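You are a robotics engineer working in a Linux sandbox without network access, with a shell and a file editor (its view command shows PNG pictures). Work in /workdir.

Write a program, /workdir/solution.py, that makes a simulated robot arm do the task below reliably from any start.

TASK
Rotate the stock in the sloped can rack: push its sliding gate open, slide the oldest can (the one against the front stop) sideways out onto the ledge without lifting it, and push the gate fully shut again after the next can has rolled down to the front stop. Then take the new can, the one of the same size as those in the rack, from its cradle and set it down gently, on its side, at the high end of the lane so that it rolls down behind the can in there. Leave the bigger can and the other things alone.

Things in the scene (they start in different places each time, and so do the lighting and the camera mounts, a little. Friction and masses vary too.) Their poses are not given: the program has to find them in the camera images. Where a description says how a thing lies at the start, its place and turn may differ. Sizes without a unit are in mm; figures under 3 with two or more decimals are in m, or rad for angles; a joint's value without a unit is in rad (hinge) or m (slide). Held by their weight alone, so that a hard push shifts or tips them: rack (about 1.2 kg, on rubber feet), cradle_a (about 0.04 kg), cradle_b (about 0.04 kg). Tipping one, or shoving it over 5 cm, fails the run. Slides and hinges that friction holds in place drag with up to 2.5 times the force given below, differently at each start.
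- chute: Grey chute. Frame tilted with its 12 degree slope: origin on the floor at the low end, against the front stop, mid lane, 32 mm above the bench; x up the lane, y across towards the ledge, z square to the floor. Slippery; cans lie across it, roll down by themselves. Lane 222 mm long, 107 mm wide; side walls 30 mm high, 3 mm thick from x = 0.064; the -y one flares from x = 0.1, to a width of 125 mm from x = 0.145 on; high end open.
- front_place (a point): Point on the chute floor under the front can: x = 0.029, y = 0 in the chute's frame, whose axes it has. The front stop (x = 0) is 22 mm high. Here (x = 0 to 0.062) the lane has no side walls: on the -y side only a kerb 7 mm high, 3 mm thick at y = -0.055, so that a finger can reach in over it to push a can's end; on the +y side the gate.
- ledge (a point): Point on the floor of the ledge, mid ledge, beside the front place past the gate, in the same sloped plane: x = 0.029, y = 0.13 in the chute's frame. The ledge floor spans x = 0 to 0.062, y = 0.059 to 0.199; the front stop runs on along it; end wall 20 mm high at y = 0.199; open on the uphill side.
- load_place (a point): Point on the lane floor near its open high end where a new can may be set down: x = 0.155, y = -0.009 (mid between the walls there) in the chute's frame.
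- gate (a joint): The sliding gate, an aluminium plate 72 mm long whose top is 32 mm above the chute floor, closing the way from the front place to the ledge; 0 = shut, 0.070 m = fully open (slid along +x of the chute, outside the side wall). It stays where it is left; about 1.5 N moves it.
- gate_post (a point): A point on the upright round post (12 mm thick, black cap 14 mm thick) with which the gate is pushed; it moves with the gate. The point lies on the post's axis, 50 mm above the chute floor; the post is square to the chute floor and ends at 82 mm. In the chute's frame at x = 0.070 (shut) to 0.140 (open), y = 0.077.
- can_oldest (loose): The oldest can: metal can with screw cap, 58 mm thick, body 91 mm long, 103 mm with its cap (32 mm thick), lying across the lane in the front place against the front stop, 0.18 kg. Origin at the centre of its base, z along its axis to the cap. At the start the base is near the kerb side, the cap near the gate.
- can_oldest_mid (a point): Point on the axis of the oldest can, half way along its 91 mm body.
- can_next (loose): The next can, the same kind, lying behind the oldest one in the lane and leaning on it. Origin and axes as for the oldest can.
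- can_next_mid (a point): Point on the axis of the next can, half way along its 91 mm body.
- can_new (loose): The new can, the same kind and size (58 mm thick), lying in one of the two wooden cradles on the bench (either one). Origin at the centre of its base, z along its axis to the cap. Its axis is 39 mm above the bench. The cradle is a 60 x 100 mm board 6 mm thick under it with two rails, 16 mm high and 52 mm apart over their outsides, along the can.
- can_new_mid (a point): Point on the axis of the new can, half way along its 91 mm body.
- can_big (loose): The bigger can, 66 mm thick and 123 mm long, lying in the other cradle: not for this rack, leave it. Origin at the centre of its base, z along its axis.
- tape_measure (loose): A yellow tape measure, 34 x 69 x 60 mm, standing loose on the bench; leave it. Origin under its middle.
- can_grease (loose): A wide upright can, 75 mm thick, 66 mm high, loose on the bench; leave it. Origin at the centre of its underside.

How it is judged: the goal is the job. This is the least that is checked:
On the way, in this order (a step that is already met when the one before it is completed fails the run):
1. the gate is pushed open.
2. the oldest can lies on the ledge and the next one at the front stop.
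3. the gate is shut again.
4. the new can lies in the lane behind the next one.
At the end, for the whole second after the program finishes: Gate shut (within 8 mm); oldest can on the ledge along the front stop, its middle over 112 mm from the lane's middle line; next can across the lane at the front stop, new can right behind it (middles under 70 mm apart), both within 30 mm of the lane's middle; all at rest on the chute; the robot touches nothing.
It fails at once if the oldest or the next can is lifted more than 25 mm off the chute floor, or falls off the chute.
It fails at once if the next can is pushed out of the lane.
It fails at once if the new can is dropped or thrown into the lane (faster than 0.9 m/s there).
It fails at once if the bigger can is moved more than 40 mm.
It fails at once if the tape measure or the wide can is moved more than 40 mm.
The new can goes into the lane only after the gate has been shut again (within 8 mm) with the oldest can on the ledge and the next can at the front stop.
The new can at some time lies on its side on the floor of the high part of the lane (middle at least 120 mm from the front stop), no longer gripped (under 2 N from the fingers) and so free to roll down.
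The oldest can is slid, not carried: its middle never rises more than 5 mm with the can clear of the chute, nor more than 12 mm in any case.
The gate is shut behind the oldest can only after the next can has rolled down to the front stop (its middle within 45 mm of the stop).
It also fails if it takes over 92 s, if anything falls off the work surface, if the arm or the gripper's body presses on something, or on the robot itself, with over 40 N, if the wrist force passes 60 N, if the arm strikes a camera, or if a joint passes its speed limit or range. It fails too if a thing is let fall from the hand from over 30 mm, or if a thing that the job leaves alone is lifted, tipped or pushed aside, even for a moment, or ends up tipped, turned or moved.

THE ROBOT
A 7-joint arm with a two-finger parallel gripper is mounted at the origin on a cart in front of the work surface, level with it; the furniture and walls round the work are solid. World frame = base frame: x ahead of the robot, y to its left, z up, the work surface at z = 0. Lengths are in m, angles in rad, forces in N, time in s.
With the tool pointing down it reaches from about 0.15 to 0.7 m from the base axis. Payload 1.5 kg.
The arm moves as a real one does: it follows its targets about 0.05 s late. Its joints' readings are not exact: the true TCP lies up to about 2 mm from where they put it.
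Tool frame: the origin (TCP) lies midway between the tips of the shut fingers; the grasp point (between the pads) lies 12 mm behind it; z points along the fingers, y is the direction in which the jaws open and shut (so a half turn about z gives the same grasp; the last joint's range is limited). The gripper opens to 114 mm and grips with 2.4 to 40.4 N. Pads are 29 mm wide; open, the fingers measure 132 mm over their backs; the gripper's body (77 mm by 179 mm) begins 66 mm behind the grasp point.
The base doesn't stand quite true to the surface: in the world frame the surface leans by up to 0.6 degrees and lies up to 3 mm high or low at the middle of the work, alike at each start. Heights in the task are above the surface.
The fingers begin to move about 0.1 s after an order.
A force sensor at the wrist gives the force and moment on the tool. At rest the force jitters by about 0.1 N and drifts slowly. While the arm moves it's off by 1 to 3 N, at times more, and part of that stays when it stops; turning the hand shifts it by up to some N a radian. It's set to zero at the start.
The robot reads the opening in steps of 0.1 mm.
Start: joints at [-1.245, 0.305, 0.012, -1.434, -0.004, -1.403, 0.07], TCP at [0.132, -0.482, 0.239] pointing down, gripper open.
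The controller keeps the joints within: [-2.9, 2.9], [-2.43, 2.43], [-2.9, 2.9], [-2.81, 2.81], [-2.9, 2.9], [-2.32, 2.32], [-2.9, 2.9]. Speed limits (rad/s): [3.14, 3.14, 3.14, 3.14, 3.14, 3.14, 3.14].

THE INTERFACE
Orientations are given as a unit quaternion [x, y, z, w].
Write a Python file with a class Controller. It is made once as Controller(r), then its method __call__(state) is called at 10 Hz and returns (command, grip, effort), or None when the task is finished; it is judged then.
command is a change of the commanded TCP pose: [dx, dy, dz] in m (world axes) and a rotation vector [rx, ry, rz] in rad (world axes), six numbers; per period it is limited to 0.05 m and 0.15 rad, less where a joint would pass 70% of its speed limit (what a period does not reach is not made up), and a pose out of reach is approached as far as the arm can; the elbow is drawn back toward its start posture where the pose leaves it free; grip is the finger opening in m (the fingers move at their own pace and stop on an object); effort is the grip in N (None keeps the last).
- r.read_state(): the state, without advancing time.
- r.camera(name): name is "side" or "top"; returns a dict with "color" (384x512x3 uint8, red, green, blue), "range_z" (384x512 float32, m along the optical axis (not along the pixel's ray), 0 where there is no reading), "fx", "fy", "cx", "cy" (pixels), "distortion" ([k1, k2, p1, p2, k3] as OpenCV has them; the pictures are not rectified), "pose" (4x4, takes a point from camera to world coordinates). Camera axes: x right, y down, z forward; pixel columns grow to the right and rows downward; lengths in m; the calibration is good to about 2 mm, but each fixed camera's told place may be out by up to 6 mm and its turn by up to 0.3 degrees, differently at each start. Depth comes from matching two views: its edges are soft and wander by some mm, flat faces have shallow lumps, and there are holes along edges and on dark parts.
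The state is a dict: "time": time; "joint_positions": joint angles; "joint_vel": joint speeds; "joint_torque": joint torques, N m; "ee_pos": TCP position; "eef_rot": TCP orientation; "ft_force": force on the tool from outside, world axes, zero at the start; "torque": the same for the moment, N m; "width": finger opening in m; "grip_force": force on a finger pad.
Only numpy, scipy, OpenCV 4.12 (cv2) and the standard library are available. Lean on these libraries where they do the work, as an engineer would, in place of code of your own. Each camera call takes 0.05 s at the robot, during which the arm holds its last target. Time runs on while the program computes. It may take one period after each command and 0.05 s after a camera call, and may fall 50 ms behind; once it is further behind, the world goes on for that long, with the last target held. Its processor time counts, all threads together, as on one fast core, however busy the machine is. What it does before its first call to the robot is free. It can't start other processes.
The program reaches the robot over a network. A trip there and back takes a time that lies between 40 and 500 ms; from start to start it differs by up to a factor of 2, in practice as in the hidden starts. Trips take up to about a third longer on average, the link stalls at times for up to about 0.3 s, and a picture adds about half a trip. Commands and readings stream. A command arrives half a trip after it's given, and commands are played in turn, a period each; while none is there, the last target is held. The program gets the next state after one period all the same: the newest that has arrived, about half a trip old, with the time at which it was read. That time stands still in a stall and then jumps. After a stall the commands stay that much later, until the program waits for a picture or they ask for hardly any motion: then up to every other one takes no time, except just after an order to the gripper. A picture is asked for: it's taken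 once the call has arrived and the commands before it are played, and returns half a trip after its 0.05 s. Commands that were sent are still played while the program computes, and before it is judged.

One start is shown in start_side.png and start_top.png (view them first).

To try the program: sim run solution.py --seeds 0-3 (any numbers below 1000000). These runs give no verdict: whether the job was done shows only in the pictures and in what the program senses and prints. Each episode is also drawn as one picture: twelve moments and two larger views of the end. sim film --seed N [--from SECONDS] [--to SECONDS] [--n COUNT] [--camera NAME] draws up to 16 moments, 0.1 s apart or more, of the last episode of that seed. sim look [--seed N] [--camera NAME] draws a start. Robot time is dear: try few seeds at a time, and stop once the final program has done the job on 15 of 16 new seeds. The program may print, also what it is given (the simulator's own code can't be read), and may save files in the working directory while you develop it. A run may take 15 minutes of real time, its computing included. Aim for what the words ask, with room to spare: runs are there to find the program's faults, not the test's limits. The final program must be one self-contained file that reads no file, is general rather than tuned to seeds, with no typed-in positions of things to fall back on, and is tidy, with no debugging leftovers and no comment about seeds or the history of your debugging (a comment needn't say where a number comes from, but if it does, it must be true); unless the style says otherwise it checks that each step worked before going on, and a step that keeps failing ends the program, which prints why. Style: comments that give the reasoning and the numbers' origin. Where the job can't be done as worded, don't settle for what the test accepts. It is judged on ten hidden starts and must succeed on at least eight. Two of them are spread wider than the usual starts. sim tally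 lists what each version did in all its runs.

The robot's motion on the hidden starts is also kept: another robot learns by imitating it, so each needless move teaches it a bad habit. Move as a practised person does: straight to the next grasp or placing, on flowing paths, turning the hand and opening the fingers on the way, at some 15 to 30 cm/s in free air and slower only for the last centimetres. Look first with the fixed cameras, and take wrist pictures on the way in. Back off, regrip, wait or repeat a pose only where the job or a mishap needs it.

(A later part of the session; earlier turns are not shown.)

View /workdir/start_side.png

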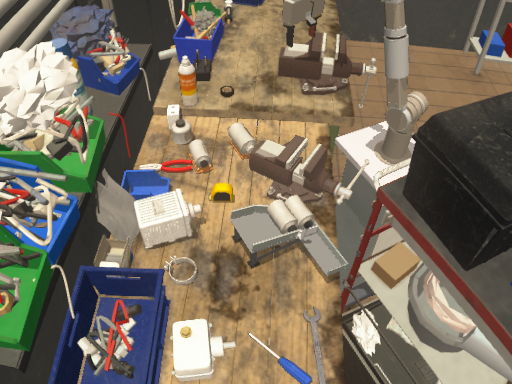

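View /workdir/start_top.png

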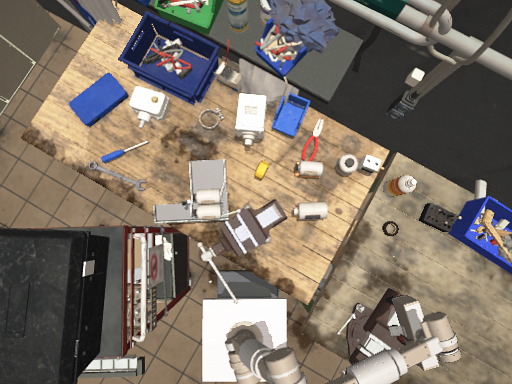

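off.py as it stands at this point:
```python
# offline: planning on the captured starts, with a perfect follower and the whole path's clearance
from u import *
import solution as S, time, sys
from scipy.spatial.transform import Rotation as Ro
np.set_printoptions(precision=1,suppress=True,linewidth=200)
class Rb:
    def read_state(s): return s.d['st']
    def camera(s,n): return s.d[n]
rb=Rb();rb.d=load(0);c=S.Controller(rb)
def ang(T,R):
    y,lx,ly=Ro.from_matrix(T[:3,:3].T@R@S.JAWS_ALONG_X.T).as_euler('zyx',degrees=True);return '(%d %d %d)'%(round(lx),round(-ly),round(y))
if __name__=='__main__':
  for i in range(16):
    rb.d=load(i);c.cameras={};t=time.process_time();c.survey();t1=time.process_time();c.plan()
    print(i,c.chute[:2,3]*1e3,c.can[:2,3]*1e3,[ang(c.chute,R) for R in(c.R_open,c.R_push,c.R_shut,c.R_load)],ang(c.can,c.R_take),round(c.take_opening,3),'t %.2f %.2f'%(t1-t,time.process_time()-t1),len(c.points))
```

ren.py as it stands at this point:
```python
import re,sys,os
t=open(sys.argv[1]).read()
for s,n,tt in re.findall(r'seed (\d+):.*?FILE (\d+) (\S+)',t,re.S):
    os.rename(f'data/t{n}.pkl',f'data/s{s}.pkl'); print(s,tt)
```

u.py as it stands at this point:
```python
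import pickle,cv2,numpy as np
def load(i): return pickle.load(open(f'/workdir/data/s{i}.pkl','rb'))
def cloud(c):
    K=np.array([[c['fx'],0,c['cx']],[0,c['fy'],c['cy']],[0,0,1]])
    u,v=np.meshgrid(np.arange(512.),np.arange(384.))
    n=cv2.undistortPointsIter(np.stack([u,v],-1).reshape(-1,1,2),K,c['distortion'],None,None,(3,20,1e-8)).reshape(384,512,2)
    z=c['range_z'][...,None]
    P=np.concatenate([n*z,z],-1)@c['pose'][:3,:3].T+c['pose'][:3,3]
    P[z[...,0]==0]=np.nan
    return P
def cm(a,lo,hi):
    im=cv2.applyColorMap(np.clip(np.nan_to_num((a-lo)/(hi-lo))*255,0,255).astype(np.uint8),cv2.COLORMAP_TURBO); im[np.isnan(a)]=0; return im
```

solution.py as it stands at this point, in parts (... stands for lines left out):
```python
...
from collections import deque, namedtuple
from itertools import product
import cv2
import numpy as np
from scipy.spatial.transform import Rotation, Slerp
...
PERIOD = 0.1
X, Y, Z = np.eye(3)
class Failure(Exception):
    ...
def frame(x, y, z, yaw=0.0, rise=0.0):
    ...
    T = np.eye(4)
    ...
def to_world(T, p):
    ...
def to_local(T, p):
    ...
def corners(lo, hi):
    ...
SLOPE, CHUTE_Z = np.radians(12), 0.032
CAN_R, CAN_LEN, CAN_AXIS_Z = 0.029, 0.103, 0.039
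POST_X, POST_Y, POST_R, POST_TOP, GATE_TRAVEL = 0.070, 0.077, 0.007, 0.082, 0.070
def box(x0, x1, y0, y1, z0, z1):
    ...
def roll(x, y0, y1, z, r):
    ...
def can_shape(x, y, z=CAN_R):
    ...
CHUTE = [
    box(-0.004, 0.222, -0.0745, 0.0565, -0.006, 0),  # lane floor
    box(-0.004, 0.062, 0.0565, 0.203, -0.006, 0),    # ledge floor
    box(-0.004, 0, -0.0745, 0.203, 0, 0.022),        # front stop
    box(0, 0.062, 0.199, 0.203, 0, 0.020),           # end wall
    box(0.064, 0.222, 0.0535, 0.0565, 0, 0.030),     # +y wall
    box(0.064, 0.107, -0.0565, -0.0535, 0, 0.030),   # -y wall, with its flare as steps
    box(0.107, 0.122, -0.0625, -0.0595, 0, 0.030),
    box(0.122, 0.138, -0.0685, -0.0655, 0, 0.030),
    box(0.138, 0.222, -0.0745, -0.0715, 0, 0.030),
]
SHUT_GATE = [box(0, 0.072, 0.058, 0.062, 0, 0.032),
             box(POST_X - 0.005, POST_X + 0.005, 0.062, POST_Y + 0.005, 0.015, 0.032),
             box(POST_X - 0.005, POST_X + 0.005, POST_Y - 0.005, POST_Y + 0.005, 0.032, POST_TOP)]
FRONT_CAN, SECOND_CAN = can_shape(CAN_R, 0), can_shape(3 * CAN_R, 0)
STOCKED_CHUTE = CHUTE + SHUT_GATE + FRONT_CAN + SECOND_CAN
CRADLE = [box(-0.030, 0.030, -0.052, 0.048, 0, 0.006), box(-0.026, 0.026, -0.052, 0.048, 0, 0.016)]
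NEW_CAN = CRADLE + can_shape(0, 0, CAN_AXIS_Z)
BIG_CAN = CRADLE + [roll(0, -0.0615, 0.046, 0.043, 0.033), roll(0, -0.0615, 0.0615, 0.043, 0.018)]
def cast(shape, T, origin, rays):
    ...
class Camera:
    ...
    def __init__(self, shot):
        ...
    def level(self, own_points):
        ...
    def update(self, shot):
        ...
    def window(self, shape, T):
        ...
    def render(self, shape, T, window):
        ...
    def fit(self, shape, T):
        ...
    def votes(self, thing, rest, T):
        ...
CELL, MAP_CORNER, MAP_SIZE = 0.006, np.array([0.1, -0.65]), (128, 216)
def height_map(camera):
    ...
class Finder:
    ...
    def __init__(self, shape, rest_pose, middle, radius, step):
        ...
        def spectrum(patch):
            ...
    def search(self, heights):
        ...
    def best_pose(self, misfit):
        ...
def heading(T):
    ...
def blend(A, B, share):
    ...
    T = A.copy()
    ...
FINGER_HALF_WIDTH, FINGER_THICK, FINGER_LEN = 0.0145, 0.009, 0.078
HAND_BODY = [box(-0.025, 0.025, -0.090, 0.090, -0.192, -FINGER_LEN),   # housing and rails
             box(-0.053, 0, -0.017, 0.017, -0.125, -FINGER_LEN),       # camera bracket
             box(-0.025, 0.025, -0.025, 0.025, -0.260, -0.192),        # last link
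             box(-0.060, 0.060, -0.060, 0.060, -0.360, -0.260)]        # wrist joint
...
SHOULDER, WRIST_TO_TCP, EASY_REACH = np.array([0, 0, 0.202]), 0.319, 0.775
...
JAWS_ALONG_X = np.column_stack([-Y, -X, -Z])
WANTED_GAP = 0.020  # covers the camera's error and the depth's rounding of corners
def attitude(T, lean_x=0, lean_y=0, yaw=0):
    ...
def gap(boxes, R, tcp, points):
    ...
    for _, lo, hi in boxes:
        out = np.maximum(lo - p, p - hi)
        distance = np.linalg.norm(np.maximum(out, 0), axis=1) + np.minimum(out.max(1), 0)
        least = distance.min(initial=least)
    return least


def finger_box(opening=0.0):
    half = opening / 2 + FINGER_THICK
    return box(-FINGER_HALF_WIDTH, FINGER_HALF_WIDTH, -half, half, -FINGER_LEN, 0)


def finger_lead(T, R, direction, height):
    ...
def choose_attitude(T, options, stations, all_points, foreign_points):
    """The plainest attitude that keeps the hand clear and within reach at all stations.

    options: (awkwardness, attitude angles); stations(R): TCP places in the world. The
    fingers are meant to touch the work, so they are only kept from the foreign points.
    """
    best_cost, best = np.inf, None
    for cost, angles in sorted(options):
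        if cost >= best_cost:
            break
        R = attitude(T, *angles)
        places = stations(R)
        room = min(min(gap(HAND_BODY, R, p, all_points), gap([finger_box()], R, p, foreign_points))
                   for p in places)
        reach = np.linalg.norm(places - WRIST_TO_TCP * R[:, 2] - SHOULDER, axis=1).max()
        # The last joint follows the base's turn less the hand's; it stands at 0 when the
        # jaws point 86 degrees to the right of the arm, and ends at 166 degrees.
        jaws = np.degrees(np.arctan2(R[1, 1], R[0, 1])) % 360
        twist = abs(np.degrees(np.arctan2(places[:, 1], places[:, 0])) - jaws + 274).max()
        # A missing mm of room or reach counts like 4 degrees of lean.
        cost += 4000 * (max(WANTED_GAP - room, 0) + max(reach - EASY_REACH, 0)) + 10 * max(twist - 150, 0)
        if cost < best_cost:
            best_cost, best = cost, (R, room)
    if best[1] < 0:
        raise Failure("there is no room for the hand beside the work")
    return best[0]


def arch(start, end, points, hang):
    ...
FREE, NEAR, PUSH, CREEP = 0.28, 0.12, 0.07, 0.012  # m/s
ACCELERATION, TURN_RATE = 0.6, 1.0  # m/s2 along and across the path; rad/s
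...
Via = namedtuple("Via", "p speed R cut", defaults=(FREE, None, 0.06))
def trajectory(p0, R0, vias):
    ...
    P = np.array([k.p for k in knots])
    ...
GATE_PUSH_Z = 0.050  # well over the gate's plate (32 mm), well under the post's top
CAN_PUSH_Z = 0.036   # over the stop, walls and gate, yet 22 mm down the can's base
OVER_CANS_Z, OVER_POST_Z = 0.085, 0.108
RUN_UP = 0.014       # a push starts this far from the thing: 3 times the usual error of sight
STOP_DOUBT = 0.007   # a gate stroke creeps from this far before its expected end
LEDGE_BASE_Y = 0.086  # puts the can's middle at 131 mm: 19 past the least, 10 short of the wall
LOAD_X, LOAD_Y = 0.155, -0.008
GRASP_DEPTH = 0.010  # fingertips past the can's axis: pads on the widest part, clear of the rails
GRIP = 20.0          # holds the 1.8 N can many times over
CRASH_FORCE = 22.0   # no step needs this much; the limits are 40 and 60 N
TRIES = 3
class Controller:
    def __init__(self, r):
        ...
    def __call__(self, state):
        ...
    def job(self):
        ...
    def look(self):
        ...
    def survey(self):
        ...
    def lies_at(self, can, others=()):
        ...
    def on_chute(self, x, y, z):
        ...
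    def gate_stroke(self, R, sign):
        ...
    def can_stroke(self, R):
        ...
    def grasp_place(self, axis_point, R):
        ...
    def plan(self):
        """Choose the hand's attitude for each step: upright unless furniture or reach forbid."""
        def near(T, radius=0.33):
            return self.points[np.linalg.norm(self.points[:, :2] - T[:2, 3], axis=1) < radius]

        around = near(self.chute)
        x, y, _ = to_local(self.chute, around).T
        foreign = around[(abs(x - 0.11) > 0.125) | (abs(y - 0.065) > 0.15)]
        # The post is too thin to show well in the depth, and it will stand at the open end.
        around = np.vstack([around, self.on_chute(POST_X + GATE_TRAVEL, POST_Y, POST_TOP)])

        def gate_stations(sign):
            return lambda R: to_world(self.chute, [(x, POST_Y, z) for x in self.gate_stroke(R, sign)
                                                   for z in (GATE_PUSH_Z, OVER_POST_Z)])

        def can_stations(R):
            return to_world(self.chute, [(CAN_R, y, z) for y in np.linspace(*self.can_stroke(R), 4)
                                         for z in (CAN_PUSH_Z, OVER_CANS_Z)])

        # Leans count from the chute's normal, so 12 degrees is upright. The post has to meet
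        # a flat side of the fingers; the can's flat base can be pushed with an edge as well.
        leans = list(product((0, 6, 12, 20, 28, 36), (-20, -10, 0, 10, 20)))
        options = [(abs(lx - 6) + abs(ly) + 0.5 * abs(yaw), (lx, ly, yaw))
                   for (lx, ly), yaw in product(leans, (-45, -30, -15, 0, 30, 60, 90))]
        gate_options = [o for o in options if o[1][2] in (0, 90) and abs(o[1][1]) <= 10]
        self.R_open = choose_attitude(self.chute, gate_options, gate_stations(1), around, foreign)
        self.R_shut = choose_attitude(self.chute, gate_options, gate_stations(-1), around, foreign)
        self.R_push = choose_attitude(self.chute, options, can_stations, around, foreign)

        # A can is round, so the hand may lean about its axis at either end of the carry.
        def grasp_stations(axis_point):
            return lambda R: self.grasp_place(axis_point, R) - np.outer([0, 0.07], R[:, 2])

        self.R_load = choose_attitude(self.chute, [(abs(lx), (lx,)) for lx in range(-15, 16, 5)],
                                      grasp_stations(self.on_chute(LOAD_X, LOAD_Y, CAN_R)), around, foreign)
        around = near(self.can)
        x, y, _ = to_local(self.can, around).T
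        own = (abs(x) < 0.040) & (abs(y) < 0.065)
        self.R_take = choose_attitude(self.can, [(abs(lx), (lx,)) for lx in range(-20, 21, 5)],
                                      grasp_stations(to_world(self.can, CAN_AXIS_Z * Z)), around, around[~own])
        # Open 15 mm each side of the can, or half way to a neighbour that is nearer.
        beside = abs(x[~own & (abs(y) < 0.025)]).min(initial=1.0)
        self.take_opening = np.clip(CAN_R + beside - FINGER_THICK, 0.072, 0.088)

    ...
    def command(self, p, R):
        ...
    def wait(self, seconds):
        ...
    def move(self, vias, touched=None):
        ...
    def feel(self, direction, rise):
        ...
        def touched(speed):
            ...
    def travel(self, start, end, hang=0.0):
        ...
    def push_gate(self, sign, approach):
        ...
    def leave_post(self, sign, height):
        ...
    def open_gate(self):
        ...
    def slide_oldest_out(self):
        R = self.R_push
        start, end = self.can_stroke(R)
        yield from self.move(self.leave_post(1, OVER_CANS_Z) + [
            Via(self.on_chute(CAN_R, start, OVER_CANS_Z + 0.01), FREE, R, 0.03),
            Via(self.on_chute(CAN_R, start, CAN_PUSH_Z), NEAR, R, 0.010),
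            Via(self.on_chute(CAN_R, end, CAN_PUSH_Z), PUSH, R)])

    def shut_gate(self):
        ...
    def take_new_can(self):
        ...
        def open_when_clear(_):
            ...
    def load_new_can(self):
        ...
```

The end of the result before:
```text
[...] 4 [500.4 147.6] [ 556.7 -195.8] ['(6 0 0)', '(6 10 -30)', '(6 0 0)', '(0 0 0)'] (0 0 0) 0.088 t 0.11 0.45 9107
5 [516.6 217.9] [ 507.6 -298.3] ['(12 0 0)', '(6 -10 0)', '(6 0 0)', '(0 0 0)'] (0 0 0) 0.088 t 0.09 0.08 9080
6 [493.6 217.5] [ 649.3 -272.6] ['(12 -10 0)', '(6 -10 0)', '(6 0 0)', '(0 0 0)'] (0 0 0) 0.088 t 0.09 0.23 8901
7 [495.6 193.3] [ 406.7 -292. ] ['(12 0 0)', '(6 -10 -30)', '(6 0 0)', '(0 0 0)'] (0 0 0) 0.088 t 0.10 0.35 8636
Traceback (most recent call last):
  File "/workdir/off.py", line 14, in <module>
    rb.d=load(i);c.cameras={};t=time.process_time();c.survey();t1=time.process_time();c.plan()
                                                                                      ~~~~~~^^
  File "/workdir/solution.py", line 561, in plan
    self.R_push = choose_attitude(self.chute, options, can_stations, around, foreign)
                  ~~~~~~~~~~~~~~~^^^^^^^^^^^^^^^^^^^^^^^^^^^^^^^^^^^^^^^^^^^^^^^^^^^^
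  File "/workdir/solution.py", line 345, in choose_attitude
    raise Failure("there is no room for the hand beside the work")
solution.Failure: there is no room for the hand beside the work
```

```bash
cd /workdir; cat > d.py <<'E'
from off import *
from itertools import product
np.set_printoptions(precision=0,suppress=True,linewidth=200)
def detail(R,p,pts):
    out=[]
    for k,(_,lo,hi) in enumerate(S.HAND_BODY+[S.finger_box()]):
        P=pts
        if k==4:
            x,y,_=S.to_local(c.chute,pts).T;P=pts[(abs(x-.11)>.125)|(abs(y-.065)>.15)]
        q=(P-p)@R;o=np.maximum(lo-q,q-hi);d=np.linalg.norm(np.maximum(o,0),axis=1)+np.minimum(o.max(1),0);out.append((d.min(),k,P[d.argmin()]))
    d,k,q=min(out,key=lambda a:a[0]);return d*1e3,k,q*1e3
for i in(8,12,0,3):
    rb.d=load(i);c.survey();print(i,c.chute[:2,3]*1e3)
    pts=c.points[np.linalg.norm(c.points[:,:2]-c.chute[:2,3],axis=1)<.33];pts=np.vstack([pts,c.on_chute(.14,.077,.082)])
    for e in (0,1):
      res=[]
      for a in product((0,6,12,20,28,36,45),(-20,-10,0,10,20,30),(-60,-45,-30,0,30,60,90,120)):
        R=S.attitude(c.chute,*a);y=c.can_stroke(R)[e];res.append((detail(R,c.on_chute(.029,y,.036),pts),a))
      res.sort(key=lambda r:-min(r[0][0],20)*4+abs(r[1][0]-6)+abs(r[1][1])+.5*abs(r[1][2]))
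      for r in res[:5]: print('  ',e,r[1],'%.0f'%r[0][0],r[0][1],r[0][2])
E
python3 d.py
```

```text
8 [444. 163.]
   0 (28, 0, -45) 19 0 [430.  67. 159.]
   0 (20, 10, -45) 19 0 [427.  75. 146.]
   0 (28, 10, -30) 19 1 [519. 126. 113.]
   0 (36, 0, -30) 18 0 [427.  71. 163.]
   0 (36, 0, -45) 20 1 [518. 116. 111.]
   1 (6, -10, 0) 27 0 [571. 228. 141.]
   1 (0, -10, 0) 30 3 [366. 287. 327.]
   1 (6, -20, 0) 30 0 [571. 228. 141.]
   1 (12, 0, -30) 22 0 [400. 321. 215.]
   1 (12, 0, 30) 20 0 [571. 228. 141.]
Traceback (most recent call last):
  File "/workdir/d.py", line 13, in <module>
    rb.d=load(i);c.survey();print(i,c.chute[:2,3]*1e3)
                 ~~~~~~~~^^
  File "/workdir/solution.py", line 492, in survey
    raise Failure("the rack or the new can was not found in the pictures")
solution.Failure: the rack or the new can was not found in the pictures
```

```bash
cd /workdir; python3 - <<'E'
s=open('solution.py').read()
a=s.index("    best_cost, best = np.inf, None\n");b=s.index("    if best[1] < 0:")
s=s[:a]+'''    best_cost, best = np.inf, None
    for cost, angles in sorted(options):
        if cost >= best_cost:
            break
        R = attitude(T, *angles)
        places = stations(R)
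        reach = np.linalg.norm(places - WRIST_TO_TCP * R[:, 2] - SHOULDER, axis=1).max()
        # The last joint follows the base's turn less the hand's; it stands at 0 when the
        # jaws point 86 degrees to the right of the arm, and ends at 166 degrees.
        jaws = np.degrees(np.arctan2(R[1, 1], R[0, 1])) % 360
        twist = abs(np.degrees(np.arctan2(places[:, 1], places[:, 0])) - jaws + 274).max()
        room = min(gap(HAND_BODY, R, places, all_points), gap([finger_box()], R, places, foreign_points))
        # A missing mm of room or reach counts like 4 degrees of lean.
        cost += 4000 * (max(WANTED_GAP - room, 0) + max(reach - EASY_REACH, 0)) + 10 * max(twist - 152, 0)
        if cost < best_cost:
            best_cost, best = cost, (R, room)
'''+s[b:]
a=s.index("def gap(");b=s.index("def finger_box")
s=s[:a]+'''def gap(boxes, R, places, points):
    """Least distance from points to boxes of the hand at any of its places; negative inside."""
    p, shifts, least = R.T @ points.T, (places @ R).T, 2 * WANTED_GAP
    for _, lo, hi in boxes:
        lo, hi = lo[:, None] + shifts, hi[:, None] + shifts
        close = p[:, ((p > lo.min(1)[:, None] - least) & (p < hi.max(1)[:, None] + least)).all(0), None]
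        out = np.maximum(lo[:, None] - close, close - hi[:, None])
        least = (np.linalg.norm(np.maximum(out, 0), axis=0) + np.minimum(out.max(0), 0)).min(initial=least)
    return least


'''+s[b:]
s=s.replace('''        def can_stations(R):
            return to_world(self.chute, [(CAN_R, y, z) for y in np.linspace(*self.can_stroke(R), 4)
                                         for z in (CAN_PUSH_Z, OVER_CANS_Z)])
''','''        def can_stations(shares):
            return lambda R: to_world(self.chute, [(CAN_R, y, z) for z in (CAN_PUSH_Z, OVER_CANS_Z)
                                                   for y in np.interp(shares, [0, 1], self.can_stroke(R))])
''')
s=s.replace('''        self.R_push = choose_attitude(self.chute, options, can_stations, around, foreign)
''','''        # The long push may have different things in its way at its two ends.
        self.R_kerb = choose_attitude(self.chute, options, can_stations([0, 0.15]), around, foreign)
        self.R_ledge = choose_attitude(self.chute, options, can_stations([0.7, 1]), around, foreign)
''')
s=s.replace('''        R = self.R_push
        start, end = self.can_stroke(R)
''','''        R = self.R_kerb
        start, end = self.can_stroke(R)[0], self.can_stroke(self.R_ledge)[1]
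''')
s=s.replace('''            Via(self.on_chute(CAN_R, end, CAN_PUSH_Z), PUSH, R)])''','''            Via(self.on_chute(CAN_R, start + 0.15 * (end - start), CAN_PUSH_Z), PUSH, R),
            Via(self.on_chute(CAN_R, start + 0.7 * (end - start), CAN_PUSH_Z), PUSH, self.R_ledge),
            Via(self.on_chute(CAN_R, end, CAN_PUSH_Z), PUSH, self.R_ledge)])''')
open('solution.py','w').write(s)
s=open('off.py').read().replace('c.R_push','c.R_kerb,c.R_ledge')
s+='''    st=dict(rb.d['st']);c.p=st['ee_pos'].copy();c.R=Ro.from_quat(st['eef_rot']).as_matrix();c.state=st;c.forces.append(np.zeros(3))
    c.look=lambda:None;c.lies_at=lambda *a:True;out=[];S.print=lambda *a:None
    x,y,_=S.to_local(c.chute,c.points).T;m=(abs(x-.11)>.125)|(abs(y-.065)>.15);x,y,_=S.to_local(c.can,c.points).T;fo=c.points[m&~((abs(x)<.04)&(abs(y)<.065))]
    for step in(c.open_gate,c.slide_oldest_out,c.shut_gate,c.take_new_can,c.load_new_can):
        g=[];n=0
        try:
            for cmd in step():
                n+=1;st['ee_pos']=c.p;st['grip_force']=20;g.append(min(S.gap(S.HAND_BODY,c.R,c.p[None],c.points),S.gap([S.finger_box(c.opening)],c.R,c.p[None],fo)))
        except S.Failure as e: pass
        out.append('%.1fs %.0f@%d'%(n/10,min(g)*1e3,np.argmin(g)))
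    print('      ',out);del c.look
'''
open('off.py','w').write(s)
E
python3 off.py
```

```text
0 [513.9 111.8] [ 659.4 -222.5] ['(6 0 0)', '(12 0 -45)', '(6 0 0)', '(6 0 0)', '(0 0 0)'] (0 0 0) 0.088 t 0.10 0.02 9114
       ['6.7s 40@0', '4.3s 23@19', '5.0s 40@0', '3.5s 33@32', '5.4s 23@38']
1 [513.9 252. ] [ 443.3 -314.1] ['(12 -10 0)', '(6 0 0)', '(6 -20 0)', '(6 0 0)', '(0 0 0)'] (0 0 0) 0.088 t 0.10 0.01 9198
       ['7.6s 14@35', '4.1s 31@35', '5.0s 29@2', '4.3s 32@40', '6.3s 27@47']
2 [469.3 171.4] [ 463.3 -295.8] ['(6 -10 0)', '(12 0 -30)', '(6 -10 0)', '(6 0 0)', '(0 0 0)'] (0 0 0) 0.088 t 0.09 0.01 9049
       ['7.1s 36@41', '4.2s 22@18', '5.0s 33@49', '4.0s 34@0', '5.9s 28@43']
3 [474.8 191. ] [ 552.6 -307.1] ['(6 -10 0)', '(6 0 -30)', '(6 -10 0)', '(6 0 0)', '(0 0 0)'] (0 0 0) 0.088 t 0.09 0.01 9114
       ['7.2s 32@42', '4.2s 24@41', '5.0s 25@0', '4.0s 19@37', '5.9s 29@43']
4 [500.4 147.6] [ 556.7 -195.8] ['(6 0 0)', '(28 0 0)', '(6 0 0)', '(6 0 0)', '(0 0 0)'] (0 0 0) 0.088 t 0.10 0.01 9107
       ['6.8s 40@0', '4.1s 22@21', '5.0s 39@1', '3.5s 24@15', '5.6s 24@40']
5 [516.6 217.9] [ 507.6 -298.3] ['(12 0 0)', '(6 0 0)', '(6 -10 0)', '(6 0 0)', '(0 0 0)'] (0 0 0) 0.088 t 0.08 0.00 9080
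       ['7.0s 23@34', '4.1s 37@28', '5.0s 30@4', '4.1s 31@38', '6.0s 25@44']
6 [493.6 217.5] [ 649.3 -272.6] ['(12 -10 0)', '(6 0 0)', '(6 -10 0)', '(6 0 0)', '(0 0 0)'] (0 0 0) 0.088 t 0.08 0.01 8901
       ['7.3s 18@34', '4.1s 33@40', '5.0s 19@4', '3.9s 22@36', '5.9s 26@43']
7 [495.6 193.3] [ 406.7 -292. ] ['(12 0 0)', '(6 0 -15)', '(6 0 0)', '(6 0 0)', '(0 0 0)'] (0 0 0) 0.088 t 0.09 0.00 8636
       ['6.9s 21@33', '4.1s 20@40', '5.0s 15@4', '4.0s 32@37', '6.1s 28@45']
8 [443.8 163.4] [ 651.7 -228.1] ['(6 -10 0)', '(6 20 0)', '(6 -10 0)', '(6 0 0)', '(0 0 0)'] (0 0 0) 0.088 t 0.09 0.08 8982
       ['7.0s 30@40', '4.3s 8@18', '5.0s 32@1', '3.7s 26@5', '5.6s 27@40']
9 [503.8 218.1] [ 653.  -265.7] ['(12 -10 0)', '(6 0 0)', '(6 -10 0)', '(6 0 0)', '(0 0 0)'] (0 0 0) 0.088 t 0.10 0.01 8992
       ['7.3s 21@34', '4.1s 37@40', '5.0s 22@5', '3.9s 23@36', '5.9s 26@43']
10 [493.7 143.8] [ 430.6 -299.9] ['(6 0 0)', '(28 0 0)', '(6 0 0)', '(6 0 0)', '(0 0 0)'] (0 0 0) 0.088 t 0.10 0.01 8995
       ['6.7s 35@36', '4.1s 21@21', '5.0s 34@2', '3.9s 33@36', '5.9s 27@43']
11 [533.1 107.7] [ 700.2 -138.9] ['(6 0 0)', '(6 0 -30)', '(6 0 0)', '(6 0 0)', '(0 0 0)'] (0 0 0) 0.088 t 0.10 0.01 9291
       ['6.7s 40@0', '4.2s 21@20', '5.0s 40@0', '3.2s 35@29', '5.2s 26@36']
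12 [448.2 182.1] [ 646.5 -199.5] ['(12 -10 0)', '(12 20 0)', '(6 -10 0)', '(12 0 0)', '(0 0 0)'] (0 0 0) 0.088 t 0.09 0.03 9016
       ['7.1s 33@34', '4.3s 20@42', '5.0s 20@0', '3.6s 33@33', '5.6s 26@40']
13 [507.9 235.6] [ 652.6 -249.1] ['(12 -10 0)', '(6 0 0)', '(6 -20 0)', '(6 0 0)', '(0 0 0)'] (0 0 0) 0.088 t 0.10 0.01 9240
       ['7.5s 19@38', '4.1s 28@35', '5.0s 34@0', '4.0s 34@37', '5.9s 24@43']
14 [494.7 173.6] [ 540.7 -203.9] ['(6 0 0)', '(6 0 -30)', '(6 0 0)', '(6 0 0)', '(0 0 0)'] (0 0 0) 0.088 t 0.13 0.01 9161
       ['6.8s 31@33', '4.2s 25@41', '5.0s 25@1', '3.8s 27@35', '5.8s 23@42']
15 [511.8 199.8] [ 609.3 -225.6] ['(12 0 0)', '(6 0 0)', '(6 -10 0)', '(6 0 0)', '(0 0 0)'] (0 0 0) 0.081 t 0.11 0.00 8916
       ['6.9s 26@32', '4.1s 20@16', '5.0s 40@0', '3.7s 16@34', '5.7s 28@41']
```

```bash
cd /workdir; cat > hook.py <<'E'


import pickle as _pk
_Base = Controller
class _R:
    def __init__(s, r): s.r=r; s.shots=[]
    def read_state(s): return s.r.read_state()
    def camera(s, n):
        c=s.r.camera(n); s.shots.append((n,c)); return c
class Controller(_Base):
    def __init__(s, r):
        s._log=[]; super().__init__(_R(r))
    def __call__(s, st):
        o=super().__call__(st)
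        g=s.steps.gi_yieldfrom
        s._log.append((st,s.p.copy(),s.R.copy(),s.opening,g.gi_code.co_name if g else '',getattr(s,'chute',np.eye(4)).copy()))
        if o is None:
            n='%08d'%int(abs(s.robot.shots[0][1]['pose'][0,3])*1e8)
            _pk.dump(dict(log=s._log,shots=s.robot.shots,can=getattr(s,'can',None),st=s._log[0][0],top=s.robot.shots[0][1],side=s.robot.shots[1][1]),open('/workdir/data/t%s.pkl'%n,'wb'))
            print('FILE',n,st['time'])
        return o
E
cat > go.sh <<'E'
cat solution.py hook.py > dev.py; sim run dev.py --seeds $1 > run.log; python3 ren.py run.log >/dev/null; grep -v -e FILE -e printed: run.log
E
cat > lg.py <<'E'
from u import *
import sys
from solution import to_local
np.set_printoptions(precision=1,suppress=True,linewidth=200,sign=' ',floatmode='fixed')
d=load(int(sys.argv[1]))
for st,p,R,o,n,T in d['log']:
    if len(sys.argv)>2 and not float(sys.argv[2])<=st['time']<=float(sys.argv[3]): continue
    print('%5.2f'%st['time'],n[:5],to_local(T,p)*1e3,to_local(T,st['ee_pos'])*1e3,st['ft_force']@T[:3,:3],'%.1f %.1f'%(st['width']*1e3,st['grip_force']))
E
bash go.sh 5; python3 lg.py 5 3 40
```

```text
seed 5: ran (8.92 s, 0.07 s of it while the program computed)
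  peaks (forces smoothed over 0.04 s; joint_speed as a share of its limit): {'wrist_N': 6.63, 'joint_speed': 0.55}
    open None
    Stopped: the gate's end stop was not felt
seed 5 drawn, picture: /workdir/pics/film_18_5.png
1 run
 3.05 open_ [-22.8 -96.0 187.0] [ -57.0 -182.6  201.4] [ 0.3 -0.6 -1.3] 0.4 0.0
 3.15 open_ [-14.4 -70.7 179.2] [ -47.0 -156.8  198.3] [ 0.1 -1.8  0.2] 0.4 0.0
 3.25 open_ [ -6.2 -45.6 170.5] [ -37.1 -131.3  194.8] [ 0.4  0.0  2.1] 0.4 0.0
 3.36 open_ [  1.9 -20.4 161.8] [ -26.7 -103.7  189.4] [ 0.9  0.8  0.6] 0.4 0.0
 3.46 open_ [  10.1    4.7  153.1] [-17.8 -78.4 181.8] [-1.9 -0.7  0.2] 0.4 0.0
 3.55 open_ [  18.1   29.4  144.5] [-10.1 -55.3 173.9] [ 0.9 -1.3 -0.1] 0.4 0.0
 3.66 open_ [  24.6   49.6  137.0] [ -1.6 -27.1 164.6] [-0.4  0.7 -1.1] 0.4 0.0
 3.68 open_ [  29.1   63.4  127.1] [  0.5 -20.8 162.4] [ 0.4  1.1 -0.5] 0.4 0.0
 3.85 open_ [  31.5   70.8  116.9] [  14.6   20.5  148.0] [ 0.5 -1.2 -1.3] 0.4 0.0
 3.96 open_ [  32.9   75.0  105.9] [  22.2   45.2  139.4] [ 0.9  0.0  0.5] 0.4 0.0
 4.06 open_ [ 33.5  76.8  94.2] [  25.4   61.6  130.2] [ 1.2  0.9  0.9] 0.4 0.0
 4.15 open_ [ 33.5  77.0  82.2] [  27.6   67.2  120.8] [-0.2 -0.3  0.3] 0.4 0.0
 4.25 open_ [ 33.5  77.0  70.3] [  30.0   72.6  109.2] [ 1.0  0.6  0.6] 0.4 0.0
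 4.36 open_ [ 33.8  77.0  58.8] [ 31.6  75.0  96.3] [ 1.0  0.3  0.2] 0.4 0.0
 4.45 open_ [ 37.5  77.0  52.2] [ 33.0  75.4  86.2] [ 0.8  1.0  0.8] 0.4 0.0
 4.56 open_ [ 44.0  77.0  50.1] [ 33.2  75.6  72.7] [-0.0  0.2 -0.0] 0.4 0.0
 4.66 open_ [ 51.0  77.0  50.0] [ 32.5  75.3  60.7] [ 0.6 -0.0 -1.3] 0.4 0.0
 4.76 open_ [ 57.9  77.0  50.0] [ 32.8  75.0  52.2] [-0.6  1.0 -0.8] 0.4 0.0
 4.86 open_ [ 64.9  77.0  50.0] [ 40.0  75.6  49.6] [-0.6  0.7  0.3] 0.4 0.0
 4.96 open_ [ 71.8  77.0  50.0] [ 45.2  75.6  50.1] [-3.9  0.3 -0.3] 0.4 1.9
 5.05 open_ [ 78.8  77.0  50.0] [ 49.6  75.9  50.0] [-5.1 -1.0  0.6] 0.4 2.1
 5.15 open_ [ 85.8  77.0  50.0] [ 59.7  75.9  50.1] [-2.4  0.0 -0.6] 0.4 1.8
 5.25 open_ [ 92.7  77.0  50.0] [ 66.7  76.0  50.1] [-3.9 -0.9 -0.6] 0.4 1.8
 5.36 open_ [ 99.7  77.0  50.0] [ 75.1  76.0  50.1] [-3.8 -0.3 -2.0] 0.4 1.7
 5.44 open_ [ 106.6   77.0   50.0] [ 81.1  76.1  50.1] [-4.1 -1.1 -2.7] 0.4 1.7
 5.55 open_ [ 110.6   77.0   50.0] [ 88.8  76.1  50.1] [-3.4 -1.1 -2.9] 0.4 1.6
 5.66 open_ [ 111.8   77.0   50.0] [ 96.3  76.2  50.1] [-4.4 -1.5 -2.6] 0.4 1.6
 5.75 open_ [ 113.0   77.0   50.0] [ 102.7   76.2   50.1] [-3.4 -0.5 -1.6] 0.4 1.7
 5.86 open_ [ 114.2   77.0   50.0] [ 107.6   76.3   50.3] [-3.2 -1.5 -1.3] 0.4 1.6
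 5.96 open_ [ 115.4   77.0   50.0] [ 109.0   76.5   50.5] [-3.7 -1.4 -1.8] 0.4 1.6
 6.06 open_ [ 116.5   77.0   50.0] [ 110.2   76.6   50.7] [-3.3 -1.4 -2.3] 0.4 1.6
 6.15 open_ [ 117.7   77.0   50.0] [ 111.4   76.6   50.8] [-3.7 -1.2 -2.3] 0.4 1.6
 6.26 open_ [ 118.9   77.0   50.0] [ 112.7   76.6   50.8] [-3.8 -1.0 -2.5] 0.4 1.6
 6.35 open_ [ 120.1   77.0   50.0] [ 113.9   76.6   50.8] [-3.4 -1.2 -2.7] 0.4 1.9
 6.45 open_ [ 121.3   77.0   50.0] [ 114.4   76.7   50.7] [-4.5 -1.0 -2.6] 0.4 1.9
 6.55 open_ [ 122.5   77.0   50.0] [ 116.1   77.0   50.6] [-3.9 -0.6 -2.4] 0.4 1.7
 6.65 open_ [ 123.7   77.0   50.0] [ 117.2   77.1   50.7] [-3.8 -0.3 -2.6] 0.4 1.7
 6.75 open_ [ 124.9   77.0   50.0] [ 118.5   77.1   50.8] [-3.9 -0.7 -2.6] 0.4 1.7
 6.86 open_ [ 126.1   77.0   50.0] [ 119.9   77.1   50.8] [-4.1  0.3 -3.0] 0.4 1.7
 6.96 open_ [ 127.3   77.0   50.0] [ 121.2   76.9   50.9] [-4.0  0.3 -2.7] 0.4 1.8
 7.05 open_ [ 128.5   77.0   50.0] [ 122.3   76.8   50.8] [-4.1  0.3 -2.4] 0.4 1.7
 7.16 open_ [ 129.7   77.0   50.0] [ 123.7   76.6   50.8] [-4.3  0.1 -2.4] 0.4 1.8
 7.26 open_ [ 130.9   77.0   50.0] [ 124.9   76.4   50.8] [-4.0 -0.2 -2.4] 0.4 1.7
 7.36 open_ [ 131.5   77.0   50.0] [ 126.1   76.2   50.8] [-4.1  0.3 -2.5] 0.4 1.7
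 7.45  [ 131.5   77.0   50.0] [ 127.2   76.1   50.7] [-4.1 -0.1 -2.5] 0.4 1.8
```

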